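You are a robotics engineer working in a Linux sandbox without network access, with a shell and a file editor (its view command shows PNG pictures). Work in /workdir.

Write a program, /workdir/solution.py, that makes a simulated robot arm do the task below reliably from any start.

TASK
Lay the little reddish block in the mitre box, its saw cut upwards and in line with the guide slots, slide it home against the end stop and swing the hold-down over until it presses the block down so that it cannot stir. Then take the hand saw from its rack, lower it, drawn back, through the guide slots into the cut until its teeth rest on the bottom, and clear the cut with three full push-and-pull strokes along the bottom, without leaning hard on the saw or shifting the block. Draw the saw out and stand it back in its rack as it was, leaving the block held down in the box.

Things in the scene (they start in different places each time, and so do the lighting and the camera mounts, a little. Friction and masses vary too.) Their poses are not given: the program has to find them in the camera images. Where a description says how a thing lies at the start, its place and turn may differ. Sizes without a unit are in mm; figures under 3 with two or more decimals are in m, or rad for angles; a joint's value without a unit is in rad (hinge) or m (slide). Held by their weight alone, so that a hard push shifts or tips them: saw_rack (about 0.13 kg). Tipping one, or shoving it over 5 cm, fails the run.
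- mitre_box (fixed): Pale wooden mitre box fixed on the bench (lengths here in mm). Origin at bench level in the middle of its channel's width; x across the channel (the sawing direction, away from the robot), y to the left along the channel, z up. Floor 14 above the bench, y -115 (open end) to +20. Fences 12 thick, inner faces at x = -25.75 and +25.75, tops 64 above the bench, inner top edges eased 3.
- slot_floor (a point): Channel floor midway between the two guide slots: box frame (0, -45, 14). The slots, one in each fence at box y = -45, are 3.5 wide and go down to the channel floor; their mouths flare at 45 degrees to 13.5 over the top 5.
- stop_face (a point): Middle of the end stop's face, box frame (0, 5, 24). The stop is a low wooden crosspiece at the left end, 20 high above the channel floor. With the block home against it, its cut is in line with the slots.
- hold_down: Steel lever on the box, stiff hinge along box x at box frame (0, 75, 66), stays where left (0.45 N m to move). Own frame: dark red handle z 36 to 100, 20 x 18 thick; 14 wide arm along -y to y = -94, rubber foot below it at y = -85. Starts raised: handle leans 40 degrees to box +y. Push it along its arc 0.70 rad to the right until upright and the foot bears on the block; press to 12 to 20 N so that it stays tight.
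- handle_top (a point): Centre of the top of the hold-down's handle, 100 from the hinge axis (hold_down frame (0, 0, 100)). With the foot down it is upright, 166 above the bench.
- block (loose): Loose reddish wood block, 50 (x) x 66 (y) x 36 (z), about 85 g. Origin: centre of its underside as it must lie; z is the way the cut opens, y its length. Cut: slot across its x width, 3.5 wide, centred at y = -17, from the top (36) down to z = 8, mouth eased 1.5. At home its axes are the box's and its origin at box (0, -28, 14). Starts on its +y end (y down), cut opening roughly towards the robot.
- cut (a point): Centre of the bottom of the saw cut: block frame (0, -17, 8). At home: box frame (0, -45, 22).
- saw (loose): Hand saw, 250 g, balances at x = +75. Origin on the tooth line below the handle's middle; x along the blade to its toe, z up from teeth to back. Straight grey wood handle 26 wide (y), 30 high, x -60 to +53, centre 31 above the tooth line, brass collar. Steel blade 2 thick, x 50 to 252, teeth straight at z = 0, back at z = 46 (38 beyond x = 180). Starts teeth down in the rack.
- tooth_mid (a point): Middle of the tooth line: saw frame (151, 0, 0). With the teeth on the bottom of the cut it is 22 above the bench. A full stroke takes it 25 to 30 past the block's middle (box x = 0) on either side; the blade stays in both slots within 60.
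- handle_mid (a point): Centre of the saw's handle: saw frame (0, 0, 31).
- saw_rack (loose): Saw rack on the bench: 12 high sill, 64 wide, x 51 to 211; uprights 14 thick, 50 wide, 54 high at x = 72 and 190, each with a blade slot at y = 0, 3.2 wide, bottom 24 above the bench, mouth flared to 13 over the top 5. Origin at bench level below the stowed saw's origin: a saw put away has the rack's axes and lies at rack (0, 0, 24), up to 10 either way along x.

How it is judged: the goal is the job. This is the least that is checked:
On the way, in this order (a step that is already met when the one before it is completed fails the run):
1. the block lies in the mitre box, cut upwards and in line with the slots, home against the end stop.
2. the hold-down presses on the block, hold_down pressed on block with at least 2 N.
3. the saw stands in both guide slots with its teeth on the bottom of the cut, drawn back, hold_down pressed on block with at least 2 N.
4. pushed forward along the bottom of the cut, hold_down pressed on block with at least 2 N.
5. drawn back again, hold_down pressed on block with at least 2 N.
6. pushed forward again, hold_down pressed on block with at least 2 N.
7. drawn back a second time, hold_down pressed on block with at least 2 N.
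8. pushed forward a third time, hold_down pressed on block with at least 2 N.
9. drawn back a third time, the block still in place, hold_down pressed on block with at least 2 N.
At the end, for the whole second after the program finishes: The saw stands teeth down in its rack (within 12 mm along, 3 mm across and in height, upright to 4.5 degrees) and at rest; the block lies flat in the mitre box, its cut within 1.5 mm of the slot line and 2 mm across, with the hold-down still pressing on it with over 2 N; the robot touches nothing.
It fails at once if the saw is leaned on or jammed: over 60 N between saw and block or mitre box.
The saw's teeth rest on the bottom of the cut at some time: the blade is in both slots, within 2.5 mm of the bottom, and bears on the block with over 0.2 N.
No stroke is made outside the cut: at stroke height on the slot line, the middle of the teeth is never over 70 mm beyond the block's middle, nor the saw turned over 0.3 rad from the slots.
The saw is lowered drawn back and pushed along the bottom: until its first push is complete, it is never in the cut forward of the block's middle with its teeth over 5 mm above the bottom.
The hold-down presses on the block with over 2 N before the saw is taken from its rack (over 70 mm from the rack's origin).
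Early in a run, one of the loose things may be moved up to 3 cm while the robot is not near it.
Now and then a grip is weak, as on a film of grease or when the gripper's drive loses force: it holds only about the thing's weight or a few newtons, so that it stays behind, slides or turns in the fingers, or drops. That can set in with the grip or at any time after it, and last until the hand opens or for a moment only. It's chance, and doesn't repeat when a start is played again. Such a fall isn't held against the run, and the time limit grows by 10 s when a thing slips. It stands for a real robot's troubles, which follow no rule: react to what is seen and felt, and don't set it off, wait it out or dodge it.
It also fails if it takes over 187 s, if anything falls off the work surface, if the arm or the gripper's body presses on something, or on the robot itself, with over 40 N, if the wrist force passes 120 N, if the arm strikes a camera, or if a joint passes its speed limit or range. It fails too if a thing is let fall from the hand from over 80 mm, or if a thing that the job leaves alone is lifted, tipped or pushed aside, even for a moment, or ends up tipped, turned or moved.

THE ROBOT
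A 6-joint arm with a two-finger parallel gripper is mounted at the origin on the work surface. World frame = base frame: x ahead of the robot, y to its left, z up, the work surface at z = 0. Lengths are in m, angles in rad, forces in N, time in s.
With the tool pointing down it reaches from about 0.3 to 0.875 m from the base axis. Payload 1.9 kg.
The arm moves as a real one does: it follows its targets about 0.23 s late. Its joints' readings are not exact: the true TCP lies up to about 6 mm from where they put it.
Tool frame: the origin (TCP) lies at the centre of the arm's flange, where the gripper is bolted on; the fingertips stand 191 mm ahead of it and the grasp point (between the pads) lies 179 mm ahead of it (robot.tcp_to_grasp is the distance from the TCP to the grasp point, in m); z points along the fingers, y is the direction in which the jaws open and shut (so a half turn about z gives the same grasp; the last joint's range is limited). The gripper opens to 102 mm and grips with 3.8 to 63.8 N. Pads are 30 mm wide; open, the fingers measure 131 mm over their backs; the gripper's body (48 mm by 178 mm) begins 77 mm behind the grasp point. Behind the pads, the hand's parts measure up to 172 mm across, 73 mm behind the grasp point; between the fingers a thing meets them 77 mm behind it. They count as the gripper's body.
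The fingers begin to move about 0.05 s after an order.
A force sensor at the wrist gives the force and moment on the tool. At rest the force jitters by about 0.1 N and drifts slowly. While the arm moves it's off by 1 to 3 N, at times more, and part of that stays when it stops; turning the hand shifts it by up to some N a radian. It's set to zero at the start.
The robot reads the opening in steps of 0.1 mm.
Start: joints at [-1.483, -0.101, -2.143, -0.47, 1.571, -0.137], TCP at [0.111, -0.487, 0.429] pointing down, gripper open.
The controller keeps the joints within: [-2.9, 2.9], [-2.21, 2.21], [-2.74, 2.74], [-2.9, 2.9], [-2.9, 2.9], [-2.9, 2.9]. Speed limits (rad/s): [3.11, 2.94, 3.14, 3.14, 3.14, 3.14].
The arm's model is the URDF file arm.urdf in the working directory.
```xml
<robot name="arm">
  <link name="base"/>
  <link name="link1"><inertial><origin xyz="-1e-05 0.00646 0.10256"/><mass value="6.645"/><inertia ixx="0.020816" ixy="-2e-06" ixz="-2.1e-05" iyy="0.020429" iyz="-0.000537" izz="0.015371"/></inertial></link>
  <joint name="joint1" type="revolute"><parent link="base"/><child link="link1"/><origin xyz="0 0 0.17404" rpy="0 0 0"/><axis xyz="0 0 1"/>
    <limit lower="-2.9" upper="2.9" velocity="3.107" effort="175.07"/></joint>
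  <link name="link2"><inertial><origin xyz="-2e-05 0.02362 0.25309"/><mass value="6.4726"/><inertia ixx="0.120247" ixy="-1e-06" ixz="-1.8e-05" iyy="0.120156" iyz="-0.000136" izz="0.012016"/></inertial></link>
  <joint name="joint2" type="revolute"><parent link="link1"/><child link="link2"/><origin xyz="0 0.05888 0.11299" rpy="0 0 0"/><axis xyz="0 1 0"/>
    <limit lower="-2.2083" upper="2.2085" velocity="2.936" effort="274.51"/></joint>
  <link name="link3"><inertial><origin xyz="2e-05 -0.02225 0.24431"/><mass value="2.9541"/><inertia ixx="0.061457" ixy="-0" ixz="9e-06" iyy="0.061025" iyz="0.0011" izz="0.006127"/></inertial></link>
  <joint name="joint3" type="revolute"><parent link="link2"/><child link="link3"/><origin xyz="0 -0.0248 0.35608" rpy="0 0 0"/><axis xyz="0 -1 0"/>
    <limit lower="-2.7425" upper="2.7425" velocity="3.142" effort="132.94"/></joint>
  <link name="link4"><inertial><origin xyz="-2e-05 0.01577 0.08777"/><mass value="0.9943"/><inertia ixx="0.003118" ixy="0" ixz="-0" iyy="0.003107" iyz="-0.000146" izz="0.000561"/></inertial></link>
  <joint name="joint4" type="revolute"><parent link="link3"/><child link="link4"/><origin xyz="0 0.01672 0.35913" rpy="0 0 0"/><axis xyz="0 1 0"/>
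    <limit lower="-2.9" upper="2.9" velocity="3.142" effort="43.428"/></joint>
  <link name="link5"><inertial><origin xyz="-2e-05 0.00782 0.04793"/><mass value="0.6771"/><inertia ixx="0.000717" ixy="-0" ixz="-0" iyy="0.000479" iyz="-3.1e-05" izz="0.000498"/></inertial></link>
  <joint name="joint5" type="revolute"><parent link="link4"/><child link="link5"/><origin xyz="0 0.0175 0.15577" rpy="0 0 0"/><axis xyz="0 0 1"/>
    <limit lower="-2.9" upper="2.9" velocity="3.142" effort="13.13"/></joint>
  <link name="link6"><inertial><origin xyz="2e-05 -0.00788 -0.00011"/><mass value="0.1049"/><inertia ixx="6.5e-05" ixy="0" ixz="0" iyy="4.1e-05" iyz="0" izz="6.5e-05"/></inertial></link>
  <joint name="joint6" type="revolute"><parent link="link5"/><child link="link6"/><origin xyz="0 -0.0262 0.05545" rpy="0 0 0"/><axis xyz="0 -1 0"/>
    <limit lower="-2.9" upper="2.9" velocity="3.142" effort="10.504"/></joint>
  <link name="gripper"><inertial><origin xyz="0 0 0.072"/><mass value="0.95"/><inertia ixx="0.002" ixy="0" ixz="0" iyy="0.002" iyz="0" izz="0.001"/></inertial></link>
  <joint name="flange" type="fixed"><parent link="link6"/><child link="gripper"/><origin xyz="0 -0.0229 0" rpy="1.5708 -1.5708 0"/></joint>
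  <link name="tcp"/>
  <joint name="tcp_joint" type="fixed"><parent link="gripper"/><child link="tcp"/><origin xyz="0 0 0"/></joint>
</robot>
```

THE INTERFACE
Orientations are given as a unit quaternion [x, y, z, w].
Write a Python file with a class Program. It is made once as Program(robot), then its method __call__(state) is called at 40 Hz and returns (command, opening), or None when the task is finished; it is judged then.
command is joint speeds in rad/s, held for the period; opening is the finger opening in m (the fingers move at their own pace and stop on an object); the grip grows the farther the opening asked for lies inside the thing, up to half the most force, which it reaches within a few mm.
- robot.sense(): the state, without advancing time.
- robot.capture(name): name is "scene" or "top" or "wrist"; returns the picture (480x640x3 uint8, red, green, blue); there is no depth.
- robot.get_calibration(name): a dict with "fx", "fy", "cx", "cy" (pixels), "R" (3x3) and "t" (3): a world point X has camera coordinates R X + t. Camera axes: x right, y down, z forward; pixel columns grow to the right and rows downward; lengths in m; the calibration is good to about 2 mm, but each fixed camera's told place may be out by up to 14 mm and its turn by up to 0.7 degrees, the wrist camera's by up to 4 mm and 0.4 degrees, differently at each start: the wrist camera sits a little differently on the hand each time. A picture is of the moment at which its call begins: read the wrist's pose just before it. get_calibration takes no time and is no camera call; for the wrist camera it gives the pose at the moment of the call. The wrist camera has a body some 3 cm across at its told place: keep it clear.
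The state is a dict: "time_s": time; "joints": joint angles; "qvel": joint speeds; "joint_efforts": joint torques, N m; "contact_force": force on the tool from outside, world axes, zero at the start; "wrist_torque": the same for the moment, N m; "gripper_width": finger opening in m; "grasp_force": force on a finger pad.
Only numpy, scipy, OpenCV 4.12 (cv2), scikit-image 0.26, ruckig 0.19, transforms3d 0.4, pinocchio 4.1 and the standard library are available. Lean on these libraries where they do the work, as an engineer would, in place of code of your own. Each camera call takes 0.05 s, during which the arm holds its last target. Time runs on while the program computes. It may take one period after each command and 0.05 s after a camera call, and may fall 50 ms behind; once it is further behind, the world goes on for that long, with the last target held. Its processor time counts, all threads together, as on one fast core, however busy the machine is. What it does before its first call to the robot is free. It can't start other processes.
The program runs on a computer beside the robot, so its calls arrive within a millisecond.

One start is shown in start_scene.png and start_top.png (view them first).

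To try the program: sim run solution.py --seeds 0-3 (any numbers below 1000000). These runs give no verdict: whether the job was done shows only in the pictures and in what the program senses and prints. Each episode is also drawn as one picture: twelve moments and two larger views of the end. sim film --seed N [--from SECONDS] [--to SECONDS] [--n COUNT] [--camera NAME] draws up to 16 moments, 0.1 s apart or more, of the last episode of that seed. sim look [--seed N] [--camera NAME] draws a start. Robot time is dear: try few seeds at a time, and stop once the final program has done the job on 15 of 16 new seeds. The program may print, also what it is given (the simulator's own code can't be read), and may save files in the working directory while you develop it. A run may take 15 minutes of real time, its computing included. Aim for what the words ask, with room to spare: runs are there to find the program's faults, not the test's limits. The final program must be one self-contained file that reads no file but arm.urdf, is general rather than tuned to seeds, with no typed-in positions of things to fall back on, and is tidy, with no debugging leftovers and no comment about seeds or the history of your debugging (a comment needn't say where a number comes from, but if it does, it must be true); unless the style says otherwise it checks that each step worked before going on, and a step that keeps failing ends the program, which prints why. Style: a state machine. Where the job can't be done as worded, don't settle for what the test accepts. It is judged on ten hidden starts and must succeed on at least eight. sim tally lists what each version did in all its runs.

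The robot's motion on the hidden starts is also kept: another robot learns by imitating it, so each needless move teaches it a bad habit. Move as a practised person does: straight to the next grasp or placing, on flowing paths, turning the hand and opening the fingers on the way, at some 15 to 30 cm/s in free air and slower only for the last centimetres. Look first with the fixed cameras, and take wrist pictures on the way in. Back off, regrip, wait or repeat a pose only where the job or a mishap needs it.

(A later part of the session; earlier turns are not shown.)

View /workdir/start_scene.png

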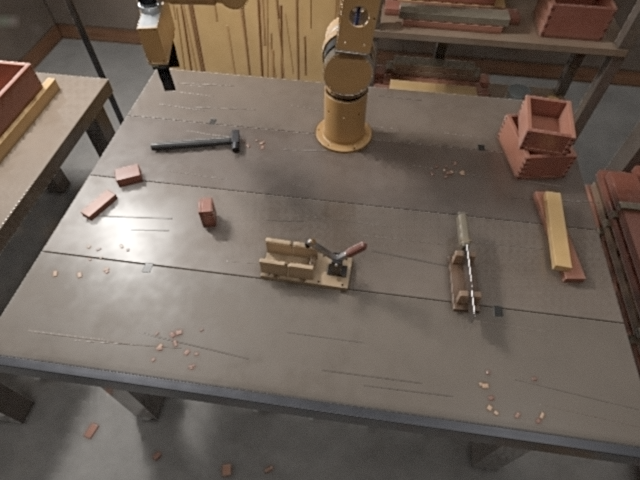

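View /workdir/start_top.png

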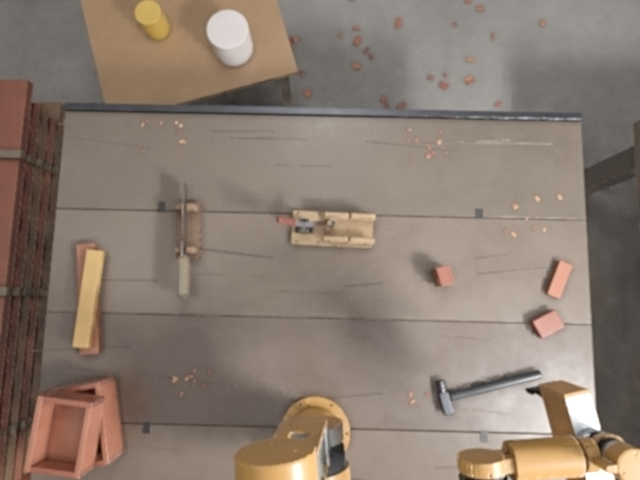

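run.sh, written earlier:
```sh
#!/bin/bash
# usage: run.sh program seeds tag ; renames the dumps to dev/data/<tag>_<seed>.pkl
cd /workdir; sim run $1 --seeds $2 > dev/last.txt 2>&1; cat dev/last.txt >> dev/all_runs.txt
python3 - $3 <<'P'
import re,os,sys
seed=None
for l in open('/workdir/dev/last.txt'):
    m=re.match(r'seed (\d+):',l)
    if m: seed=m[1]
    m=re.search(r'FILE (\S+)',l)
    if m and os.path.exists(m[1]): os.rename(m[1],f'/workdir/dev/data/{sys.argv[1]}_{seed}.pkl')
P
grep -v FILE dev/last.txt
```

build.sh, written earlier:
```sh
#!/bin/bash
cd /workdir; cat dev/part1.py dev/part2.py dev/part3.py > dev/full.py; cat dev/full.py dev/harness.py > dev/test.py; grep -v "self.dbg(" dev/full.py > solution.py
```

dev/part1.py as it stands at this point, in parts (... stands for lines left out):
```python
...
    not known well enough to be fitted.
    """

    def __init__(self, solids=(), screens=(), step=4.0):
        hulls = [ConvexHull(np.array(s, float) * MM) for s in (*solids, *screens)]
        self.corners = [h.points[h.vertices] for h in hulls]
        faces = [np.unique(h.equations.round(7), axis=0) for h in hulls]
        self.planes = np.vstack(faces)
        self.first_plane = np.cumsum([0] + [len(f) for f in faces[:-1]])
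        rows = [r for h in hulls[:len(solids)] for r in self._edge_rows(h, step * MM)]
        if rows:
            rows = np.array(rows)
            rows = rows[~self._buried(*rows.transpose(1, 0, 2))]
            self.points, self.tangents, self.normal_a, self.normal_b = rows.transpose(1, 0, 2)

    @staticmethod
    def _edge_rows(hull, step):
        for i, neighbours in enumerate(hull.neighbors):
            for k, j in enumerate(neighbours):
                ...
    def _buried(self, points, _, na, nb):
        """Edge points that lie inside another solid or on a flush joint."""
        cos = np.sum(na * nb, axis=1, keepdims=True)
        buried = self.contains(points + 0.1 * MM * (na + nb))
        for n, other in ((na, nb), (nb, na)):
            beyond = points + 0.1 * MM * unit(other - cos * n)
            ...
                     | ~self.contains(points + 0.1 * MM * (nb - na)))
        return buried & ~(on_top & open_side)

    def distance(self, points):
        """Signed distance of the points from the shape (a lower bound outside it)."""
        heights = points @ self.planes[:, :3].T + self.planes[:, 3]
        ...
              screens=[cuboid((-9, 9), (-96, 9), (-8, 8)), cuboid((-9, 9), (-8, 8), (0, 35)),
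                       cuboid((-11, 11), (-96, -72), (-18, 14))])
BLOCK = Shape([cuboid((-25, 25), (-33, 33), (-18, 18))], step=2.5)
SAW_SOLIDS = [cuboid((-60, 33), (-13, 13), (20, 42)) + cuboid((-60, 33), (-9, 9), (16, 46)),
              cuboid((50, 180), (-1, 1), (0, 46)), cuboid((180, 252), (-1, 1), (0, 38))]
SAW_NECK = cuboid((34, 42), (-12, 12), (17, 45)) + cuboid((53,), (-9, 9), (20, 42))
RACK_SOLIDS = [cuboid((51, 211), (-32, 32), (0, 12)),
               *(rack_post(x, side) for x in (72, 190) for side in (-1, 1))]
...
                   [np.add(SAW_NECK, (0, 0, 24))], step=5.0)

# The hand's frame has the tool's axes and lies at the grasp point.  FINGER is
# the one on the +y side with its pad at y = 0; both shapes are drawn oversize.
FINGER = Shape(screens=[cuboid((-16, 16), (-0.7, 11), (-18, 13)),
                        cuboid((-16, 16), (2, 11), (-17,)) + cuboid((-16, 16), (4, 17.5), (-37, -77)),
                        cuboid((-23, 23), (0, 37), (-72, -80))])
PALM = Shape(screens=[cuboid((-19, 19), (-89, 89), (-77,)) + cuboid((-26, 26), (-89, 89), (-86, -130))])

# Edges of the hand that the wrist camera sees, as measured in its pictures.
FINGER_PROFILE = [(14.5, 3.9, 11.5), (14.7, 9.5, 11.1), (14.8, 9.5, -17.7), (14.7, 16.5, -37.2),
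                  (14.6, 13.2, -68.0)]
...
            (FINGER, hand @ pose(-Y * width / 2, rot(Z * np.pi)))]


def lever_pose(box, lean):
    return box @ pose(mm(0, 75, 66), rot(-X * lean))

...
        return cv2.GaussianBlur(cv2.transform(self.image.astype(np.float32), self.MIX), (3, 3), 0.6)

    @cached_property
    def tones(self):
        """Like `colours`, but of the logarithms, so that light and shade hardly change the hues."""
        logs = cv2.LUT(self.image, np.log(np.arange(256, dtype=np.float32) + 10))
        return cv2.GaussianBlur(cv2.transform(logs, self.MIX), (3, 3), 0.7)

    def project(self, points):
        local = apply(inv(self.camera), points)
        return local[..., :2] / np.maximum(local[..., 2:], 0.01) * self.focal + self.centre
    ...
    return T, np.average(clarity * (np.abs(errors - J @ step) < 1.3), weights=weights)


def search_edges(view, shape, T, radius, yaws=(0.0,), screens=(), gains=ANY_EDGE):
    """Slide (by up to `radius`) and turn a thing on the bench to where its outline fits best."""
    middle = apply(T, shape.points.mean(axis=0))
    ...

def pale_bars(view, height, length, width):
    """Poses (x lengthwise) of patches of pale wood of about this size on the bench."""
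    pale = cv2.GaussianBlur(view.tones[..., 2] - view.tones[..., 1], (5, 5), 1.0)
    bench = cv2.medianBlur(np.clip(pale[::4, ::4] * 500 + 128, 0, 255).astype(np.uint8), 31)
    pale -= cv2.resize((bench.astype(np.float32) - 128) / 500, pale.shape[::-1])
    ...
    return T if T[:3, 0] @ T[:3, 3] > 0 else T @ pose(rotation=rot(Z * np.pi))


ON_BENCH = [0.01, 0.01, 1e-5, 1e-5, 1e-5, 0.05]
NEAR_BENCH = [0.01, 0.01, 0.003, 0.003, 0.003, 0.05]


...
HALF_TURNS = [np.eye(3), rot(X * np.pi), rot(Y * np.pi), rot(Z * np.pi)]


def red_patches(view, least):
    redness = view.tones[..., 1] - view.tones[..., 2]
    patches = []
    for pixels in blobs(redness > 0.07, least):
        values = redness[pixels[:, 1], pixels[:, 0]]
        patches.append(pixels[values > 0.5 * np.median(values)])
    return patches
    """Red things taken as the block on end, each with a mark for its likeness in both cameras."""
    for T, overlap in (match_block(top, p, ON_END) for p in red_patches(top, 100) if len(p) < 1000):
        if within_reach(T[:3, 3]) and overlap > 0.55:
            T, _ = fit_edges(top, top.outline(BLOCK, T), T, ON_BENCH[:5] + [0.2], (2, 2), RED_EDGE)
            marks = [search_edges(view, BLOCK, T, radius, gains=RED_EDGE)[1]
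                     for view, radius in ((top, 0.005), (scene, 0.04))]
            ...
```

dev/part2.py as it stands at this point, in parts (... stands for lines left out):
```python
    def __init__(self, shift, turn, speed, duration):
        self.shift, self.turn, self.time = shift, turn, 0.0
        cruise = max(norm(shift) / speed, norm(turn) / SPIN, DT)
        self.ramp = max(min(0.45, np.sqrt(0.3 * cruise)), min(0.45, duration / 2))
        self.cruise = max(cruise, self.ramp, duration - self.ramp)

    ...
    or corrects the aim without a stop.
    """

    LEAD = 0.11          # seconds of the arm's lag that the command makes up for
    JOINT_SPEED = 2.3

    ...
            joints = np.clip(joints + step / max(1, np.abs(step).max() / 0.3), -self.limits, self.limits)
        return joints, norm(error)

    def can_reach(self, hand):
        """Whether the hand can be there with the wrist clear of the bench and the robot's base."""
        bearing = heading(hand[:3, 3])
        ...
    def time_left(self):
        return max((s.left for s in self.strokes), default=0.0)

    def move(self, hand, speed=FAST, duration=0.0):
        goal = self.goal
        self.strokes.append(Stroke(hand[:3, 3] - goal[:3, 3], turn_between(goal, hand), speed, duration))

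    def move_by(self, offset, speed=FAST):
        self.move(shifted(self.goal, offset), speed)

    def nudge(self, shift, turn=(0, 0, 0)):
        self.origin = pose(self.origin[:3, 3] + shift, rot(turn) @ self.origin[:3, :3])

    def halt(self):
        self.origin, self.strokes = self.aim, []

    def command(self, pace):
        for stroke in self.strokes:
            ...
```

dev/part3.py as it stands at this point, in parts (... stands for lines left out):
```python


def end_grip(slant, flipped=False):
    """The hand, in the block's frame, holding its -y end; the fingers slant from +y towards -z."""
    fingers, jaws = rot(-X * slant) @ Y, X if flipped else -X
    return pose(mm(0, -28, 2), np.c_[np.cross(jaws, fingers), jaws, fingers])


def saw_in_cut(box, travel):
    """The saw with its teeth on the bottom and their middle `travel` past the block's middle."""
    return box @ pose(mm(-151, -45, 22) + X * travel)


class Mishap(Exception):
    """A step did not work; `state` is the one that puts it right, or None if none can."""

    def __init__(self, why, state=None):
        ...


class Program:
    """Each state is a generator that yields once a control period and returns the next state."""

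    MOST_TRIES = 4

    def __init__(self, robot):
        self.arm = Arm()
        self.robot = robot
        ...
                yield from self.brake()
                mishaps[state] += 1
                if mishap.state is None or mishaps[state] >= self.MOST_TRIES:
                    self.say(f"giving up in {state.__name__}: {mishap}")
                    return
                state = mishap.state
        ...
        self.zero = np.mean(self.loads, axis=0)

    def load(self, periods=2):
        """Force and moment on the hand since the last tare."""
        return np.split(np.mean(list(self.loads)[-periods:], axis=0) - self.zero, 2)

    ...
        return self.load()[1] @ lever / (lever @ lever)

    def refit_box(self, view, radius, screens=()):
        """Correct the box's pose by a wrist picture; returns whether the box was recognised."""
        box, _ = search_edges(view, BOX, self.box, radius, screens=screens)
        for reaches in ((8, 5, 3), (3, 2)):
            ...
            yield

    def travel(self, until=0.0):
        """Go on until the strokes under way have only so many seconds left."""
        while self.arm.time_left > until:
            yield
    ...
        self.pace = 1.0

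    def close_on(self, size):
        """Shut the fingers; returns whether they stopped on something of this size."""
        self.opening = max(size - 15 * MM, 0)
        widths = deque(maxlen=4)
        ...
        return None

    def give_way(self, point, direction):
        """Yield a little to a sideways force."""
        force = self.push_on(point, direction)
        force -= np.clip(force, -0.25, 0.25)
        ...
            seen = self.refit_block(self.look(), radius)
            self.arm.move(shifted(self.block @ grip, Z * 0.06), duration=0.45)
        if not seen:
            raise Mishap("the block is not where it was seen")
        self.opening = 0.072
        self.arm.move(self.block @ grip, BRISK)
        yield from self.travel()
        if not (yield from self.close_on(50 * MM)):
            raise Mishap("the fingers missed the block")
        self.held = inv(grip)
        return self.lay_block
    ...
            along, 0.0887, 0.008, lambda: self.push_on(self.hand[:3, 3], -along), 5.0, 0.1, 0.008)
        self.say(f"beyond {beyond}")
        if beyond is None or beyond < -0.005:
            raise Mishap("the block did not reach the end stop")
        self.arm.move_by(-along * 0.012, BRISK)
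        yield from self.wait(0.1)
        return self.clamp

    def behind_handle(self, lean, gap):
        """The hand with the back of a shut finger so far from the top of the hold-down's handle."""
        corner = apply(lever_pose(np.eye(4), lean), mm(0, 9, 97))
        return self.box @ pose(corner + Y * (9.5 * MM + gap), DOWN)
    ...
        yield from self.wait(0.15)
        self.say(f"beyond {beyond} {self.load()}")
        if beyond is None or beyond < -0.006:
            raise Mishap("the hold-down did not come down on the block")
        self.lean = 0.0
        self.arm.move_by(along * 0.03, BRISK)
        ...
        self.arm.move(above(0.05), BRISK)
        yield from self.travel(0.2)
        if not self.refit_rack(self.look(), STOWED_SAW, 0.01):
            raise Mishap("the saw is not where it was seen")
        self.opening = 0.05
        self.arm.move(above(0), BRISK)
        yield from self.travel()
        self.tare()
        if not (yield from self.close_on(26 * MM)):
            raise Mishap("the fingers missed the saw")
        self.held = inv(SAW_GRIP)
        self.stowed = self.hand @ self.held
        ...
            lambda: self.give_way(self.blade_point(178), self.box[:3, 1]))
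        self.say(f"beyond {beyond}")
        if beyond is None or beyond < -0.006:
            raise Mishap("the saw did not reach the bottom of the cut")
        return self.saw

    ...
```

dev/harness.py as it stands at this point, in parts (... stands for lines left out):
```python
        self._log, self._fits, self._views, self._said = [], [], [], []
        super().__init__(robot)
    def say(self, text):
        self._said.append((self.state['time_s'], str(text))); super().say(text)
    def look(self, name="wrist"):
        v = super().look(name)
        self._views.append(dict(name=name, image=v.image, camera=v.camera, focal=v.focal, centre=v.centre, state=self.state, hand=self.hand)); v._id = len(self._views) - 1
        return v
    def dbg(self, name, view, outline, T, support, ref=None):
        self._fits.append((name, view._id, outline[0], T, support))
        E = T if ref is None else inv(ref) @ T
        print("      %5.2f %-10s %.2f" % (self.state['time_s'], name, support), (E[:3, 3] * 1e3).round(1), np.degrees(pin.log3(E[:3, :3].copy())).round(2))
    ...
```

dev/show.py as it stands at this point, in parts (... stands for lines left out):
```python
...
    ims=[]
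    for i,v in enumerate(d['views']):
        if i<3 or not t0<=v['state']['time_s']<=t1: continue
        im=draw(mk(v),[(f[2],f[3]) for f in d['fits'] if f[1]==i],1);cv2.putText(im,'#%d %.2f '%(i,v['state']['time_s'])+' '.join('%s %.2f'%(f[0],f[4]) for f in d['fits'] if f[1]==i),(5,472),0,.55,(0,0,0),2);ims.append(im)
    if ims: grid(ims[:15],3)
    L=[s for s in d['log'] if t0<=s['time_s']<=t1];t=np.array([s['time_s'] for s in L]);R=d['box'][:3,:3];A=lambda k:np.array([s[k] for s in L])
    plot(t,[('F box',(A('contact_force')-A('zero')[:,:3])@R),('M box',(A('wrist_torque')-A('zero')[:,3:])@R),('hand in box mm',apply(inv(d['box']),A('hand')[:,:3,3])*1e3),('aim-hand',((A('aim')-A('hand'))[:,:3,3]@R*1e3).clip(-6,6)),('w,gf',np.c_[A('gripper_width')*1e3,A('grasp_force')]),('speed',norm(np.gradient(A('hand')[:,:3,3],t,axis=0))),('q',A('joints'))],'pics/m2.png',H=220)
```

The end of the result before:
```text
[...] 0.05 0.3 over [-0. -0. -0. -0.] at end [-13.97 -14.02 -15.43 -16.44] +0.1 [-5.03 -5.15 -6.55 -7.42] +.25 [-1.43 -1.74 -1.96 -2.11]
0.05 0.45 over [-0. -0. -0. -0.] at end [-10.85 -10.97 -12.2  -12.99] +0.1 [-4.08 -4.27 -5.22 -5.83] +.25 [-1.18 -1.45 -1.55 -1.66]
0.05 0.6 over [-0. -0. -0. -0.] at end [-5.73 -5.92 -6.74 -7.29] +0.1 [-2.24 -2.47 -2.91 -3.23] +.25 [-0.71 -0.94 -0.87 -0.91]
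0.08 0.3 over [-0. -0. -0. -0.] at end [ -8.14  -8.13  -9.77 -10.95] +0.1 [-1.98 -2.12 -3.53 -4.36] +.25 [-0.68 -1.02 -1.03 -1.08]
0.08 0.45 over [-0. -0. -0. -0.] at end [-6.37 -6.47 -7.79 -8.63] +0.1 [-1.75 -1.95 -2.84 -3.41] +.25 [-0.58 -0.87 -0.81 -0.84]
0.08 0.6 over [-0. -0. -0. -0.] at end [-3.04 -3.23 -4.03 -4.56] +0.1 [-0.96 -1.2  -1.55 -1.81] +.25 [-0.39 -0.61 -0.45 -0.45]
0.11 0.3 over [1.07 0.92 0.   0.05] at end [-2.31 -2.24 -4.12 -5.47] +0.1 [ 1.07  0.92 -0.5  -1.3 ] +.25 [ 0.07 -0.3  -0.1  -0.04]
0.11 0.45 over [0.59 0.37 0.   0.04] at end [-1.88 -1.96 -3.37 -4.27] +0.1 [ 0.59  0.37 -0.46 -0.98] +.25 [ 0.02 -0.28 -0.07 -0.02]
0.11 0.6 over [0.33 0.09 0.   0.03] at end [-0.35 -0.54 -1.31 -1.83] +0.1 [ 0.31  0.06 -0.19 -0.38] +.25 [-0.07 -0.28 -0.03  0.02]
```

```bash
cd /workdir; python3 - <<'E'
s=open('dev/part1.py').read()
s=s.replace('''SAW_SOLIDS = [cuboid((-60, 33), (-13, 13), (20, 42)) + cuboid((-60, 33), (-9, 9), (16, 46)),''','''SAW_SOLIDS = [cuboid((-59, 34.3), (-13, 13), (20, 42)) + cuboid((-58, 34.3), (-9, 9), (16, 46)),''')
s=s.replace("cuboid((34, 42), (-12, 12)","cuboid((35, 42), (-12, 12)")
a=s.index("        buried = self.contains(points + 0.1");b=s.index("    def distance")
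s=s[:a]+'''        flush = [self.contains(points + 0.1 * MM * unit(other - cos * n) - 0.02 * MM * n)
                 for n, other in ((na, nb), (nb, na))]
        covered = self.contains(points + 0.1 * MM * (na + nb))
        return np.where(covered, flush[0] & flush[1], flush[0] | flush[1])

'''+s[b:]
a=s.index("        rows = [r for h in hulls");b=s.index("    @staticmethod\n    def _edge_rows")
s=s[:a]+'''        rows = np.array([r for h in hulls[:len(solids)] for r in self._edge_rows(h, step * MM)])
        rows = rows[~self._buried(*rows.transpose(1, 0, 2))]
        self.points, self.tangents, self.normal_a, self.normal_b = rows.transpose(1, 0, 2)

'''+s[b:]
s=s.replace("def __init__(self, solids=(), screens","def __init__(self, solids, screens")
a=s.index("FINGER = Shape");b=s.index("# Edges of the hand that")
s=s[:a]+'''FINGER = Shape([cuboid((-16, 16), (-0.7, 11), (-18, 13)),
                cuboid((-16, 16), (2, 11), (-17,)) + cuboid((-16, 16), (4, 17.5), (-37, -77)),
                cuboid((-23, 23), (0, 37), (-72, -80))], step=6.0)
PALM = Shape([cuboid((-19, 19), (-89, 89), (-77,)) + cuboid((-26, 26), (-89, 89), (-86, -165))], step=12.0)
WRIST = Shape([cuboid((-45, 45), (-45, 45), (-165, -245)), cuboid((60, 101), (-30, 12), (-140, -180))],
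              step=12.0)

'''+s[b:]
s=s.replace("""# the one on the +y side with its pad at y = 0; both shapes are drawn oversize.""","""# the one on the +y side with its pad at y = 0; WRIST includes the camera.  All
# three are drawn a little oversize.""")
s=s.replace('''def lever_pose(box''','''def clearance(parts, obstacles):
    """The least distance of the parts from the bench and the obstacles, all given as (shape, pose)."""
    points = np.vstack([apply(T, np.vstack([shape.points, *shape.corners])) for shape, T in parts])
    return min([points[:, 2].min(), *(shape.distance(apply(inv(T), points)).min() for shape, T in obstacles)])


def lever_pose(box''')
s=s.replace('''def red_patches(view, least):
    redness = view.tones[..., 1] - view.tones[..., 2]
    patches = []
    for pixels in blobs(redness > 0.07, least):
        values = redness[pixels[:, 1], pixels[:, 0]]''','''def red_patches(view, least, where=True):
    patches = []
    for pixels in blobs((view.redness > 0.07) & where, least):
        values = view.redness[pixels[:, 1], pixels[:, 0]]''')
s=s.replace("cv2.GaussianBlur(view.tones[..., 2] - view.tones[..., 1], (5, 5), 1.0)","cv2.GaussianBlur(-view.redness, (5, 5), 1.0)")
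a=s.index("    def tones(self)");b=s.index("    def project")
s=s[:a]+'''    def redness(self):
        """A hue that light and shade hardly change: above zero for red, below it for pale wood."""
        logs = cv2.LUT(self.image, np.log(np.arange(256, dtype=np.float32) + 10))
        return cv2.GaussianBlur(cv2.transform(logs, np.float32([[1, -2, 1]])), (3, 3), 0.7)

'''+s[b:]
s=s.replace('''def search_edges(''','''def fit_shape(view, shape, T, sigma, screens=(), gains=ANY_EDGE, axes=np.eye(3)):
    """Fit a whole shape, whose outline may be some ten pixels out."""
    rough, _ = fit_edges(view, view.outline(shape, T, screens), T, sigma, (10, 6, 4), gains, axes)
    return fit_edges(view, view.outline(shape, rough, screens), rough, sigma, (3, 2), gains, axes)


def search_edges(''')
s=s.replace("NEAR_BENCH = [0.01, 0.01, 0.003, 0.003, 0.003, 0.05]","NEAR_BENCH = [0.01, 0.01, 0.001, 0.0015, 0.0015, 0.1]\nANYHOW = [0.01, 0.01, 0.004, 0.1, 0.1, 0.1]")
s=s.replace("ON_BENCH = [0.01, 0.01, 1e-5, 1e-5, 1e-5, 0.05]","# Freedoms for fit_edges.\nON_BENCH = [0.01, 0.01, 1e-5, 1e-5, 1e-5, 0.15]").replace("ON_BENCH[:5] + [0.2]","ON_BENCH")
s+='''

def like(block, other):
    """Of the four poses of the block that have the same outline, the one most like the other."""
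    return min((block @ pose(rotation=R) for R in HALF_TURNS), key=lambda T: norm(turn_between(T, other)))


def cut_evidence(view, block, screens):
    """Above zero if the picture shows a dark line where this pose has the cut, below if it shows none."""
    marks = [(mm(x, -17, 18), Z) for x in range(-20, 21, 5)]
    marks += [(mm(25 * side, -17, z), side * X) for side in (-1, 1) for z in (-4, 4, 12, 13.5, 15, 16)]
    points, normals = np.array(marks).transpose(1, 0, 2)
    facing = np.sum(unit(apply(inv(block), view.camera[:3, 3]) - points) * normals, axis=1) > 0.15
    points = points[facing & view.sees(apply(block, points), screens)]
    if not len(points):
        return 0.0
    light = view.sample(view.project(apply(block, points[:, None] + np.arange(-6, 6.1, 0.5)[:, None] * MM * Y)))[..., 0]
    beside = np.minimum(light[:, :4].mean(axis=1), light[:, -4:].mean(axis=1))
    return np.sum(np.clip(1 - light[:, 7:-7].min(axis=1) / beside, 0, 0.2) - 0.06)


def collar_row(view):
    """The picture row of the saw's brass collar between the fingers, or None if it is not there."""
    strip = view.colours[150:415, 328:362].mean(axis=1)
    brass = (strip[:, 1] + strip[:, 2]) / (strip[:, 0] + 30)
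    band = cv2.GaussianBlur(brass, (0, 0), 3).ravel() - cv2.GaussianBlur(brass, (0, 0), 12).ravel()
    return 150 + int(band.argmax()) if band.max() > 0.07 else None
'''
open('dev/part1.py','w').write(s)

s=open('dev/part2.py').read()
s=s.replace("max(min(0.45, np.sqrt(0.3 * cruise)), min(0.45, duration / 2))","min(0.6, max(np.sqrt(0.4 * cruise), duration / 2))").replace("LEAD = 0.11 ","LEAD = 0.10 ")
a=s.index("    def can_reach");b=s.index("    def _with")
s=s[:a]+'''    def joints_for(self, hand):
        """Joints for a pose, or None if it is out of range or puts the wrist at the bench or the base."""
        bearing = heading(apply(hand, -Z * 0.2))
        twist = (bearing - heading(np.cross(Z, hand[:3, 1])) + np.pi) % (2 * np.pi) - np.pi
        guess = np.array([bearing, 0.5, -1.9, -0.83, np.pi / 2, np.clip(twist, -2.5, 2.5)])
        joints, error = self.solve(hand, guess, 20)
        wrist = self.data.oMi[4].translation
        good = (error < 1e-4 and np.all(np.abs(joints) < self.limits - 0.02) and joints[2] < -0.3
                and 0.3 < joints[4] < 2.84 and wrist[2] > 0.095 and norm(wrist[:2]) > 0.125)
        return joints if good else None

'''+s[b:]
a=s.index("    def move(self");b=s.index("    def move_by")
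s=s[:a]+'''    def move(self, hand, speed=FAST, duration=0.0):
        goal = self.goal
        turns = [turn_between(goal, hand)]
        joints = self.joints_for(hand) if norm(turns[0]) > 0.4 else None
        if joints is not None:
            change = joints - self.joints
            yaw = Z * (change[0] - change[5])
            if norm(yaw) > 2.5:     # turn the way that the last joint's range allows
                turns = [turn_between(goal, pose(rotation=rot(-yaw)) @ hand), yaw]
        main = Stroke(hand[:3, 3] - goal[:3, 3], turns.pop(), speed, duration)
        self.strokes += [Stroke(np.zeros(3), turn, speed, main.left) for turn in turns] + [main]

'''+s[b:]
open('dev/part2.py','w').write(s)
E
cat > dev/part3.py <<'E'


# ------------------------------------------------------------------- the job

DOWN = rot(X * np.pi)                      # hand pointing down, jaws along y, camera towards +x
WIDE_OPEN = 102 * MM
RAISED = 0.70                              # lean of the hold-down's handle at the start
BLOCK_HOME = pose(mm(0, -28, 32))          # this and the next two are in the box's frame
BLOCK_LAID = pose(mm(0, -108.5, 32))       # at the open end, with the fingers just outside the fences
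SPARE_PLACE = mm(0, -215, 0)               # where a block that lies wrong is turned over
SAW_GRIP = pose(mm(26, 0, 31), DOWN)       # the hand in the saw's frame
SAW_STOWED = pose(mm(0, 0, 24))            # in the rack's frame
HALF_STROKE = 28 * MM


def grip_at(point, jaws, fingers):
    return pose(point, np.c_[np.cross(jaws, fingers), jaws, fingers])


def end_grip(degrees, jaws=-X):
    """The hand, in the block's frame, holding its -y end; the fingers slant from +y towards -z.

    Held so, the block goes down between the fences while the fingers stay outside their open end.
    """
    return grip_at(mm(0, -28.5, 2), jaws, rot(-X * np.radians(degrees)) @ Y)


def block_size_in(grip):
    return np.abs(grip[:3, 1]) @ mm(50, 66, 36)


def tilt_of(hand):
    return np.arccos(np.clip(-hand[2, 2], -1, 1))


def saw_in_cut(box, travel):
    """The saw with its teeth on the bottom and their middle `travel` past the block's middle."""
    return box @ pose(mm(-151, -45, 22) + X * travel)


class Mishap(Exception):
    """A step did not work; `state` is the one that puts it right, or None if none can."""

    def __init__(self, why, state=None):
        super().__init__(why)
        self.state = state


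class Program:
    """Each state is a generator that yields once a control period and returns the next state.

    survey > fetch_block > lay_block > slide_home > clamp > fetch_saw > enter_cut > clear_cut
    > stow_saw > leave_saw.  The other states are entered only after a mishap.
    """

    MOST_TRIES = 4

    def __init__(self, robot):
        self.arm = Arm()
        self.robot = robot
        self.sensed = robot.sense()
        self.arm.start(np.array(self.sensed["joints"]), robot.tcp_to_grasp)
        self.opening, self.pace = WIDE_OPEN, 1.0
        self.loads, self.zero = deque(maxlen=12), np.zeros(6)
        self.camera_errors = dict.fromkeys(("top", "scene", "wrist"), np.eye(4))
        self.not_clutter = {}                          # per fixed camera: where nothing else is red
        self.box = self.block = self.rack = None       # poses, as far as they are known
        self.lean = RAISED
        self.holding = self.held = None                # the shape in the hand and its pose there
        self.grip_width = self.collar = self.block_place = None
        self.strokes_left = 3
        self.machine = self.run()

    def __call__(self, state):
        self.sensed = state
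        self.loads.append(np.r_[state["contact_force"], state["wrist_torque"]])
        if next(self.machine, "ended") == "ended":
            return None
        return self.arm.command(self.pace), self.opening

    def run(self):
        state, tries = self.survey, Counter()
        while state:
            self.say(state.__name__)
            tries[state] += 1
            try:
                if tries[state] > 2 * self.MOST_TRIES:
                    raise Mishap("the job is going round in circles")
                state = yield from self.watched(state())
            except Mishap as mishap:
                self.say(mishap)
                yield from self.brake()
                if mishap.state is None or tries[state] >= self.MOST_TRIES:
                    self.say(f"giving up in {state.__name__}: {mishap}")
                    return
                state = mishap.state
        self.say("job done")

    def watched(self, steps):
        """Run a state, breaking it off if the hand strikes something or loses what it holds."""
        while True:
            try:
                next(steps)
            except StopIteration as end:
                return end.value
            yield
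            if norm(self.loads[-1][:3] - self.loads[0][:3]) > 30 and norm(self.loads[-1][:3]) > 30:
                self.arm.halt()
                raise Mishap("the hand struck something")
            if self.holding and self.width < self.grip_width - 5 * MM:
                lost, self.holding = self.holding, None
                if lost is BLOCK:
                    raise Mishap("the block left the fingers", self.seek_block)
                raise Mishap("the saw left the fingers")

    def say(self, text):
        print(f"{self.sensed['time_s']:6.2f} s  {text}")

    # Senses

    @property
    def hand(self):
        return self.arm.hand_at(np.array(self.sensed["joints"]))

    @property
    def width(self):
        return self.sensed["gripper_width"]

    @property
    def fixtures(self):
        return [(BOX, self.box), (LEVER, lever_pose(self.box, self.lean))]

    def look(self, name="wrist"):
        self.sensed = self.robot.sense()
        calibration = self.robot.get_calibration(name)
        image = self.robot.capture(name)
        camera = inv(pose(calibration["t"], calibration["R"])) @ self.camera_errors[name]
        return View(image, calibration, camera, hand_parts(self.hand, self.width))

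    def tare(self):
        self.zero = np.mean(list(self.loads)[-5:], axis=0)

    def load(self):
        """Force and moment on the hand since the last tare."""
        return np.split(np.mean(list(self.loads)[-2:], axis=0) - self.zero, 2)

    def push_on(self, direction, point=(0, 0, 0)):
        """Force along a direction at a point of the hand's frame, told from the steadier moment."""
        lever = np.cross(self.hand[:3, :3] @ (point + Z * self.robot.tcp_to_grasp), direction)
        return self.load()[1] @ lever / (lever @ lever)

    def upthrust(self):
        """Upward force on the hand; small readings are taken for drift and slowly tared away."""
        force = self.load()[0][2]
        if force < 1:
            self.zero[2] += 0.05 * force
        return force

    def refit_box(self, view, radius, screens=()):
        """Correct the box's pose by a wrist picture; returns whether the box was recognised."""
        box, _ = search_edges(view, BOX, level(self.box), radius, screens=screens)
        box, support = fit_shape(view, BOX, box, NEAR_BENCH, [(LEVER, lever_pose(box, self.lean)), *screens])
        self.dbg("box", view, BOX, box, support)
        if support > 0.35:
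            self.box = box
        return support > 0.35

    def refit_block(self, view, radius):
        """Correct the pose of the block, which may have been slid and turned but not tipped."""
        guesses = [match_block(view, p, (self.block[:3, :3], self.block[2, 3]))[0] for p in red_patches(view, 1500)]
        guesses = [T for T in guesses if norm(T[:3, 3] - self.block[:3, 3]) < radius] + [self.block]
        fits = [fit_shape(view, BLOCK, T, NEAR_BENCH, self.fixtures, RED_EDGE) for T in guesses]
        block, support = max(fits, key=lambda fit: fit[1])
        self.dbg("block", view, BLOCK, block, support)
        if support > 0.4:
            self.block = like(block, self.block)
        return support > 0.4

    def block_in_channel(self, view):
        """Whether the block lies cut up in the channel, near where it is thought to; corrects its pose."""
        along = self.box[:3, 1]
        guess = shifted(self.box @ BLOCK_HOME, along * (apply(inv(self.box), self.block[:3, 3]) - BLOCK_HOME[:3, 3])[1])
        fits = [fit_shape(view, BLOCK, shifted(guess, along * y * MM), [5e-4, 0.01, 2e-4, 1e-4, 1e-4, 0.005],
                          self.fixtures, RED_EDGE, self.box[:3, :3]) for y in (0, -6)]
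        self.block, support = max(fits, key=lambda fit: fit[1])
        self.dbg("chan %.2f" % cut_evidence(view, self.block, self.fixtures), view, BLOCK, self.block, support, self.box)
        return support > 0.4 and cut_evidence(view, self.block, self.fixtures) > 0

    def check_held_block(self, view):
        expected = self.hand @ self.held
        block, support = fit_shape(view, BLOCK, expected, [0.002, 3e-4, 0.002, 0.002, 0.03, 0.002], (),
                                   RED_EDGE, self.hand[:3, :3])
        self.dbg("held", view, BLOCK, block, support, expected)
        if support < 0.4 or norm(block[:3, 3] - expected[:3, 3]) > 3.5 * MM or norm(turn_between(expected, block)) > 0.06:
            raise Mishap("the block slipped in the fingers", self.put_block_down)

    def refit_rack(self, view, shape, radius, screens=()):
        yaws = np.linspace(-4, 4, 7) * radius
        rack, _ = search_edges(view, shape, level(self.rack), radius, yaws, screens)
        rack, support = fit_shape(view, shape, rack, NEAR_BENCH, screens)
        self.dbg("rack", view, shape, rack, support)
        if support > 0.35:
            self.rack = rack
        return support > 0.35

    def saw_slipped(self, view):
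        row = collar_row(view)
        self.dbg("collar %s" % row, view, SAW, self.hand @ self.held, 0, self.box)
        return row is None or abs(row - self.collar) > 3

    # Moves

    def wait(self, seconds):
        for _ in range(round(seconds / DT)):
            yield

    def travel(self, until=0.0):
        """Go on until the strokes under way have only so many seconds left."""
        while self.arm.time_left > until:
            yield

    def brake(self):
        while self.arm.strokes and self.pace > 0:
            self.pace -= 0.125
            yield
        self.arm.halt()
        self.pace = 1.0

    def grasp(self, shape, grip, size):
        """Shut the fingers; returns whether they stopped on something of this size."""
        self.opening = max(size - 15 * MM, 0)
        widths = deque(maxlen=3)
        for period in range(40):
            yield
            widths.append(self.width)
            if period > 4 and np.ptp(widths) < 0.25 * MM:
                break
        if abs(self.width - size) < 2.5 * MM:
            self.holding, self.held, self.grip_width = shape, inv(grip), self.width
        return self.holding is shape

    def release(self, gap):
        self.holding, self.opening = None, min(self.width + gap, WIDE_OPEN)
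        yield from self.wait(0.15)

    def feel_towards(self, target, direction, resistance, speed, creep=0.008, overrun=0.008, give=None):
        """Advance, slowing to a creep at the hand pose where contact is expected, until the resistance is 1.

        The strokes under way must be in free air: the sensor is tared until they end.  Returns how
        far beyond the target the hand stopped, or None if it met nothing.
        """
        rate = 0.0
        while (ahead := (target - self.arm.goal)[:3, 3] @ direction) > -overrun:
            if self.arm.strokes:
                self.tare()
            elif give:
                give()
            share = 0 if self.arm.strokes else resistance()
            if share >= 1:
                self.dbg("beyond %.1f" % ((self.hand - target)[:3, 3] @ direction * 1e3))
                return (self.hand - target)[:3, 3] @ direction
            allowed = min(speed, creep + 5 * max(ahead - 1.5 * MM, 0))
            rate = min(allowed * np.clip(1.3 - share, 0.3, 1), rate + 0.3 * DT)
            self.arm.nudge(direction * rate * DT)
            yield
        self.dbg("beyond: nothing met")
        return None

    def give_way(self, direction, point=(0, 0, 0)):
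        """Yield a little to a sideways force."""
        force = self.push_on(direction, point)
        self.arm.nudge(direction * np.clip(force - np.clip(force, -0.3, 0.3), -8, 8) * MM * DT)

    # Choosing a grip on the block

    def hand_fits(self, hand, width):
        parts = [*hand_parts(hand, width), (WRIST, hand)]
        return (self.arm.joints_for(hand) is not None and self.arm.joints_for(shifted(hand, Z * 0.06)) is not None
                and clearance(parts, [*self.fixtures, (STOWED_SAW, self.rack)]) > 1 * MM)

    def effort(self, hand):
        return tilt_of(hand) + 0.3 * norm(turn_between(self.arm.goal, hand))

    def grip_for_box(self):
        """The easiest grip with which the block can go straight into the box, if there is one."""
        grips = [end_grip(degrees, jaws) for degrees in (30, 42, 55, 68, 80, 90) for jaws in (-X, X)]
        for grip in sorted(grips, key=lambda g: self.effort(self.block @ g)):
            if (tilt_of(self.block @ grip) < 1.1 and self.hand_fits(self.block @ grip, 70 * MM)
                    and self.hand_fits(self.box @ BLOCK_LAID @ grip, 62 * MM)):
                return grip
        return None

    def grip_for_turning(self):
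        """A grip with which to put the block on the spare place, best cut up or on its +y end, and that pose."""
        upwards = self.block[2, :3]
        grips = [grip_at((upwards - jaws * (upwards @ jaws)) * rise, jaws, rot(jaws * k * np.pi / 12) @ np.roll(jaws, 1))
                 for jaws in (X, -X, Y, -Y, Z, -Z) for k in range(24) for rise in (7 * MM, 20 * MM, 31 * MM)]
        grips = [g for g in grips if tilt_of(self.block @ g) < 1.1 and BLOCK.contains(g[None, :3, 3])[0]]
        rests = [(FLAT, 0), (ON_END, 0.4), (ON_SIDE, 3)]
        rests += [((rot(X * np.pi) @ R, height), 3) for R, height in (FLAT, ON_END, ON_SIDE)]
        places = [(self.box @ pose(SPARE_PLACE + Z * height, rot(Z * k * np.pi / 4) @ R), toil)
                  for (R, height), toil in rests for k in range(8)]
        options = []
        for grip in grips:
            pick = self.block @ grip
            if self.hand_fits(pick, block_size_in(grip) + 20 * MM):
                effort = self.effort(pick)
                options += [(effort + toil + tilt_of(place @ grip) ** 2 + 0.2 * norm(turn_between(self.block, place))
                             + 0.2 * norm(turn_between(place, self.box)), grip, place)
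                            for place, toil in places if tilt_of(place @ grip) < 1.1]
        for _, grip, place in sorted(options, key=lambda option: option[0]):
            if self.hand_fits(place @ grip, block_size_in(grip) + 20 * MM):
                return grip, place
        raise Mishap("the block lies where the hand cannot take it")

    # States of the job

    def survey(self):
        """Find the things in the fixed cameras, and the wrist camera's place from the fingers it sees."""
        top, scene, wrist = map(self.look, ("top", "scene", "wrist"))
        self.box, self.rack, self.block = find_box(top), find_stowed_saw(top), find_standing_block(top, scene)
        if self.rack is None:
            self.rack = find_stowed_saw(scene)
        yield
        for name, thing in (("mitre box", self.box), ("saw", self.rack), ("block", self.block)):
            if thing is None:
                raise Mishap(f"the {name} is not to be seen", self.survey)
        wrist.camera = inv(self.hand) @ wrist.camera
        mount, support = calibrate_mount(wrist, self.width)
        self.dbg("mount %.2f %s" % (support, (inv(wrist.camera) @ mount)[:3, 3] * 1e3))
        if support < 0.6:
            raise Mishap("the wrist camera does not show the fingers as they should be", self.survey)
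        self.camera_errors["wrist"] = inv(wrist.camera) @ mount
        for name, view in (("top", top), ("scene", scene)):
            red = np.uint8(view.redness > 0.05)
            cv2.circle(red, view.project(self.block[:3, 3]).astype(int).tolist(), 30, 0, -1)
            self.not_clutter[name] = cv2.dilate(red, np.ones((5, 5))) == 0
        return self.fetch_block

    def fetch_block(self):
        def plan():
            grip = self.grip_for_box()
            return self.grip_for_turning() if grip is None else (grip, None)

        grip, self.block_place = plan()
        self.opening = WIDE_OPEN
        self.arm.move(shifted(self.block @ grip, Z * 0.07))
        for until in (0.75, 0.35):
            yield from self.travel(until)
            seen = self.refit_block(self.look(), 0.07)
            self.arm.move(shifted(self.block @ grip, Z * 0.07), duration=until)
        if not seen:
            raise Mishap("the block is not where it was seen", self.seek_block)
        if self.arm.joints_for(self.block @ grip) is None:
            raise Mishap("the block has moved out of reach of this grip", self.fetch_block)
        yield from self.travel(0.35)
        self.opening = block_size_in(grip) + 20 * MM
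        self.arm.move(self.block @ grip, BRISK)
        yield from self.travel()
        if not (yield from self.grasp(BLOCK, grip, block_size_in(grip))):
            raise Mishap("the fingers missed the block", self.seek_block)
        self.arm.move_by(Z * 0.085)
        yield from self.travel(0.3 if self.near_box(self.block) else 0.45)
        return self.lay_block if self.block_place is None else self.turn_block

    def near_box(self, T):
        return BOX.distance(apply(inv(self.box), T[None, :3, 3]))[0] < 0.09

    def lay_block(self):
        """Turn the block cut up on the way, and lower it between the fences at their open end."""
        def above(height):
            return shifted(self.box @ BLOCK_LAID @ inv(self.held), Z * height)

        rough = self.box
        self.arm.move(above(0.085))
        for until, radius, height in ((0.45, 0.035, 0.062), (0.1, 0.006, 0.06)):
            yield from self.travel(until)
            view = self.look()
            self.check_held_block(view)
            seen = self.refit_box(view, radius, [(BLOCK, self.hand @ self.held)])
            self.arm.move(above(height), duration=until + 0.15)
        if not seen:
            raise Mishap("the mitre box is not where it was seen", self.lay_block)
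        self.rack = shifted(self.rack, (self.box - rough)[:3, 3])      # the top camera was out by as much
        yield from self.travel(0.25)
        beyond = yield from self.feel_towards(above(0), -Z, lambda: self.push_on(Z) / 3, 0.07, 0.006, 0.003,
                                              lambda: self.give_way(self.box[:3, 0]))
        if beyond is not None and beyond < -5 * MM:
            self.arm.move(above(0.07), BRISK)
            yield from self.travel()
            raise Mishap("the block caught on the way down", self.lay_block)
        self.block = self.box @ BLOCK_LAID
        yield from self.release(12 * MM)
        return self.slide_home

    def behind_block(self, block, gap):
        """The hand with the edge of its shut fingers so far behind the block in the channel."""
        y = apply(inv(self.box), block[:3, 3])[1] - gap
        return self.box @ pose(mm(0, -51.3, 36) + Y * y, end_grip(68)[:3, :3])

    def slide_home(self):
        along = self.box[:3, 1]
        self.arm.move(self.behind_block(self.block, 12 * MM), BRISK)
        yield from self.travel(0.15)
        if not self.block_in_channel(self.look()):
            raise Mishap("the block does not lie cut up in the channel", self.seek_block)
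        self.opening = 0.0
        while self.width > 15 * MM:
            yield
        self.tare()
        beyond = yield from self.feel_towards(self.behind_block(self.box @ BLOCK_HOME, 0), along,
                                              lambda: self.push_on(-along) / 5, 0.12, 0.01)
        self.arm.move_by(-along * 0.012, BRISK)
        yield from self.wait(0.1)
        if beyond is None or beyond < -4 * MM:
            raise Mishap("the block did not reach the end stop", self.seek_block)
        self.block = self.box @ BLOCK_HOME
        return self.clamp

    def behind_handle(self, lean, gap=0.0):
        """The hand with the back of a shut finger so far from the top of the hold-down's handle."""
        corner = apply(lever_pose(np.eye(4), lean), mm(0, 9, 100))
        return self.box @ pose(corner + mm(0, 9.5, 3) + Y * gap, DOWN)

    def clamp(self):
        """Pass over the box, checking the block, and push the hold-down's handle over from the far side."""
        def pressure():
            return self.push_on(self.box[:3, 1], mm(0, 0, 10))

        self.arm.move_by(Z * 0.15, 0.2)
        yield from self.travel(0.85)
        self.arm.move(self.box @ pose(mm(0, -60, 186), DOWN))
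        yield from self.travel(0.9)
        self.arm.move(shifted(self.behind_handle(RAISED, 12 * MM), Z * 0.046), 0.22)
        yield from self.wait(0.55)
        view = self.look()
        self.refit_box(view, 0.008, [(BLOCK, self.block)])
        if not self.block_in_channel(view) or (inv(self.box @ BLOCK_HOME) @ self.block)[1, 3] < -1.2 * MM:
            raise Mishap("the cut is not in line with the slots", self.seek_block)
        yield from self.travel(0.45)
        self.arm.move(self.behind_handle(RAISED, 5 * MM), BRISK)
        yield from self.travel()
        self.tare()
        swing = Stroke(X * 0.1 * RAISED, np.zeros(3), 0.08, 0)
        while swing.left > 0.1 and pressure() < 15:
            swing.time += DT
            lean = RAISED + 0.05 - swing.done * (RAISED + 0.03)
            self.arm.nudge((self.behind_handle(min(lean, RAISED), 0.1 * max(lean - RAISED, 0)) - self.arm.aim)[:3, 3])
            yield
        beyond = yield from self.feel_towards(self.behind_handle(0), -self.box[:3, 1], lambda: pressure() / 17.3,
                                              0.02, 0.012, 0.015)
        yield from self.wait(0.1)
        self.dbg("press %.1f %s" % (pressure(), self.load()[0] @ self.box[:3, :3]))
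        self.arm.move_by(self.box[:3, 1] * 0.025, BRISK)
        yield from self.travel(0.35)
        if beyond is None or abs(beyond) > 6 * MM:
            raise Mishap("the hold-down did not come down on the block")
        self.lean = 0.0
        return self.fetch_saw

    def fetch_saw(self):
        def above(height):
            return shifted(self.rack @ SAW_STOWED @ SAW_GRIP, Z * height)

        self.arm.move(above(0.1))
        yield from self.travel(0.4)
        self.opening = 0.07
        yield from self.travel(0.25)
        if not self.refit_rack(self.look(), STOWED_SAW, 0.045):
            raise Mishap("the saw is not where it was seen", self.fetch_saw)
        self.arm.move(above(0.1), duration=0.3)
        yield from self.travel(0.4)
        self.arm.move(above(0), BRISK)
        yield from self.travel(0.6)
        if not self.refit_rack(self.look(), STOWED_SAW, 0.006):
            raise Mishap("the saw is not where it was seen", self.fetch_saw)
        self.opening = 0.044
        self.arm.move(above(0), duration=0.4)
        yield from self.travel()
        if not (yield from self.grasp(SAW, SAW_GRIP, 26 * MM)):
            raise Mishap("the fingers missed the saw")
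        self.collar = collar_row(self.look())
        self.dbg("collar %s" % self.collar)
        return self.enter_cut

    def carry_saw(self, hand):
        """Lift the saw out of its slots and over the hold-down, until it can start down to this pose."""
        top = self.box[2, 3] + 0.22
        self.arm.move_by(Z * (top - self.arm.goal[2, 3]))
        yield from self.travel(0.62)
        if self.saw_slipped(self.look()):
            raise Mishap("the saw slipped in the fingers")
        self.arm.move(shifted(hand, Z * (top - hand[2, 3])))
        yield from self.travel(0.55)

    def enter_cut(self):
        """Lower the saw, drawn back, through the guide slots until its teeth rest on the bottom."""
        seated = saw_in_cut(self.box, -HALF_STROKE) @ inv(self.held)
        yield from self.carry_saw(seated)
        self.arm.move(shifted(seated, Z * 0.056), duration=0.95)
        yield from self.travel(0.25)
        if self.saw_slipped(self.look()):
            raise Mishap("the saw slipped in the fingers")
        beyond = yield from self.feel_towards(seated, -Z, lambda: self.upthrust() / 2, 0.045, 0.006,
                                              give=lambda: self.give_way(self.box[:3, 1], mm(150, 0, 20)))
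        if beyond is None or beyond < -6 * MM:
            raise Mishap("the saw did not reach the bottom of the cut")
        return self.clear_cut

    def clear_cut(self):
        sunk = 0.0
        for sense in (1, -1) * 3:
            self.arm.move_by(self.box[:3, 0] * sense * 2 * HALF_STROKE, 0.1)
            while self.arm.strokes:
                self.give_way(self.box[:3, 1], apply(inv(self.hand) @ self.box, mm(0, -45, 35)))
                sink = np.clip(sunk + (2.0 - self.load()[0][2]) * 0.5 * MM * DT, -1 * MM, 1 * MM) - sunk
                sunk += sink
                self.arm.nudge(-Z * sink)
                yield
            self.saw_slipped(self.look())
        return self.stow_saw

    def stow_saw(self):
        def above(height):
            return shifted(self.rack @ SAW_STOWED @ inv(self.held), Z * height)

        yield from self.carry_saw(above(0))
        self.arm.move(above(0.05), duration=1.1)
        for until, radius in ((0.6, 0.04), (0.2, 0.006)):
            yield from self.travel(until)
            view = self.look()
            if self.saw_slipped(view):
                raise Mishap("the saw slipped in the fingers")
            seen = self.refit_rack(view, RACK, radius, [(SAW, self.hand @ self.held)])
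            self.arm.move(above(0.045), duration=0.3)
        yield from self.travel(0.25)
        beyond = yield from self.feel_towards(above(0), -Z, lambda: self.upthrust() / 2, 0.045, 0.007,
                                              give=lambda: self.give_way(self.rack[:3, 1], mm(105, 0, 20)))
        if beyond is None or beyond < -6 * MM:
            raise Mishap("the saw did not reach the bottom of the rack")
        return self.leave_saw

    def leave_saw(self):
        yield from self.release(30 * MM)
        self.arm.move_by(Z * 0.08)
        yield from self.travel()
        self.refit_rack(self.look(), STOWED_SAW, 0.006)
        return None
E
python3 - <<'E'
s=open('/workdir/dev/harness.py').read()
s=s.replace("self.state","self.sensed")
s=s.replace('''    def dbg(self, name, view, outline, T, support, ref=None):
        self._fits.append((name, view._id, outline[0], T, support))''','''    def dbg(self, name, view=None, shape=None, T=None, support=0, ref=None):
        if view is None: return print("      %5.2f %s" % (self.sensed['time_s'], name))
        self._fits.append((name, view._id, [k for k, v in globals().items() if v is shape][0], T, support))''')
open('/workdir/dev/harness.py','w').write(s)
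s=open('/workdir/dev/show.py').read()
s=s.replace("[(f[2],f[3]) for","[(mk(v).outline(globals()[f[2]],f[3])[0],f[3]) for").replace("grid(ims[:15],3)","grid(ims if len(ims)<=12 else [cv2.resize(i,None,fx=.75,fy=.75,interpolation=3) for i in ims[:24]],3 if len(ims)<=12 else 4)")
open('/workdir/dev/show.py','w').write(s)
E
dev/build.sh; dev/run.sh dev/test.py 1-2 r; python3 dev/show.py r_1
```

```text
seed 1: ran (22.2 s)
  peaks (forces smoothed over 0.04 s; joint_speed as a share of its limit): {'wrist_N': 22.24, 'joint_speed': 0.54}
  printed:
      0.00 s  survey
           0.17 mount 0.93 [ 2.012 -2.627 -0.275]
      0.17 s  fetch_block
           1.38 block      0.74 [ 400.8 -292.6   33.1] [-70.97 -66.59  66.59]
           1.82 block      0.84 [ 400.7 -293.    33.3] [-70.97 -66.59  66.59]
      3.23 s  lay_block
           4.92 held       0.77 [ 0.  -0.2  0.4] [-0.11 -0.01  0.  ]
           4.92 box        0.65 [633.6 -53.9   0.9] [-0.    0.01  7.53]
           5.47 held       0.89 [0.  2.3 0.1] [ 0.26 -0.    0.  ]
           5.47 box        0.60 [633.5 -52.4  -0.4] [0.03 0.   7.74]
           7.12 beyond -0.3
      7.28 s  slide_home
           8.10 chan 1.26  0.73 [   0.1 -106.4   32.1] [-0.   -0.    0.06]
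          10.00 beyond 0.0
     10.10 s  clamp
          12.05 box        0.63 [633.1 -53.   -0.1] [-0.    0.04  7.74]
          12.05 chan 1.90  0.59 [  0.4 -28.1  32. ] [0.   0.   0.01]
          15.43 beyond -0.9
          15.53 press 19.0 [-9.373 17.823  9.875]
     15.68 s  fetch_saw
          16.77 rack       0.48 [413.5 191.3  -0.2] [-0.04 -0.01 -1.83]
          17.35 rack       0.60 [413.4 191.2  -1.4] [-0.02 -0.   -2.26]
          18.20 collar 327
     18.20 s  enter_cut
          18.73 collar 327 0.00 [-187.5  271.3   53.9] [ -0.1    0.43 -10.01]
          20.65 collar None 0.00 [-179.   -45.   112.3] [-0.01 -0.05 -0.11]
     20.65 s  the saw slipped in the fingers
     20.90 s  giving up in enter_cut: the saw slipped in the fingers
seed 2: ran (39.45 s)
  peaks (forces smoothed over 0.04 s; joint_speed as a share of its limit): {'wrist_N': 17.21, 'joint_speed': 0.48}
  printed:
      0.00 s  survey
           0.17 mount 0.89 [-1.159 -3.692 -1.817]
      0.17 s  fetch_block
           1.75 block      0.77 [ 481.7 -195.9   33. ] [-63.4  -77.77  77.75]
           2.20 block      0.71 [ 482.  -196.4   32.9] [-63.41 -77.77  77.74]
      3.60 s  lay_block
           5.53 held       0.86 [-0.1  0.7  1.2] [-0.49  0.01 -0.  ]
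           5.53 box        0.75 [ 666.3 -127.1    0.5] [-0.05 -0.01 -7.48]
           6.08 held       0.71 [-0.1  1.4  1.2] [-0.41  0.01 -0.  ]
           6.08 box        0.68 [ 665.3 -126.9    0.2] [-0.04 -0.02 -7.16]
           8.03 beyond 1.7
      8.18 s  slide_home
           9.00 chan 1.25  0.83 [   0.1 -108.    32.1] [-0.   -0.    0.07]
          10.95 beyond 0.6
     11.05 s  clamp
          13.00 box        0.68 [ 665.8 -126.6    0. ] [-0.02  0.04 -6.87]
          13.00 chan 2.10  0.85 [  0.2 -27.8  32. ] [0.   0.   0.04]
          16.48 beyond -0.6
          16.57 press 18.6 [-2.186 17.08   2.238]
     16.75 s  fetch_saw
          18.75 rack       0.76 [439.2 391.4  -0.5] [ 0.04 -0.   -7.79]
          19.32 rack       0.61 [439.5 391.1  -1.1] [ 0.04 -0.   -7.85]
          20.18 collar 342
     20.18 s  enter_cut
          20.70 collar 342 0.00 [-287.9  485.5   54.8] [-0.15  0.24 -1.  ]
          23.45 collar 342 0.00 [-178.6  -44.4  112.7] [-0.02 -0.08  0.02]
          25.55 beyond 0.9
     25.55 s  clear_cut
          26.60 collar 342 0.00 [-123.7  -44.9   20.9] [-0.04 -0.06 -0.01]
          27.70 collar 342 0.00 [-178.   -45.3   21. ] [ 0.03 -0.01  0.01]
          28.80 collar 342 0.00 [-123.7  -45.    20.9] [-0.07 -0.07 -0.01]
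          29.90 collar 342 0.00 [-178.   -45.3   21. ] [ 0.04 -0.01  0.  ]
          31.00 collar 342 0.00 [-123.7  -45.    20.9] [-0.06 -0.07 -0.01]
          32.10 collar 342 0.00 [-178.   -45.3   21. ] [ 0.04 -0.01  0.  ]
     32.10 s  stow_saw
          32.62 collar 342 0.00 [-181.3  -44.8   52.2] [0.12 0.4  0.  ]
          35.17 collar 342 0.00 [-285.3  482.6  165.3] [ 0.17 -0.19 -0.88]
          35.17 rack       0.77 [439.5 390.   -1. ] [-0.01 -0.01 -7.82]
          35.62 collar 342 0.00 [-286.9  485.2   85.4] [-0.05  0.06 -0.99]
          35.62 rack       0.77 [439.  390.   -1.3] [-0.    0.   -7.84]
          37.25 beyond -0.7
     37.25 s  leave_saw
          38.10 rack       0.62 [438.8 389.5  -1.5] [ 0.02 -0.   -7.63]
     38.10 s  job done
seed 1 drawn, picture: /workdir/pics/film_30_1.png
seed 2 drawn, picture: /workdir/pics/film_30_2.png
2 run
```

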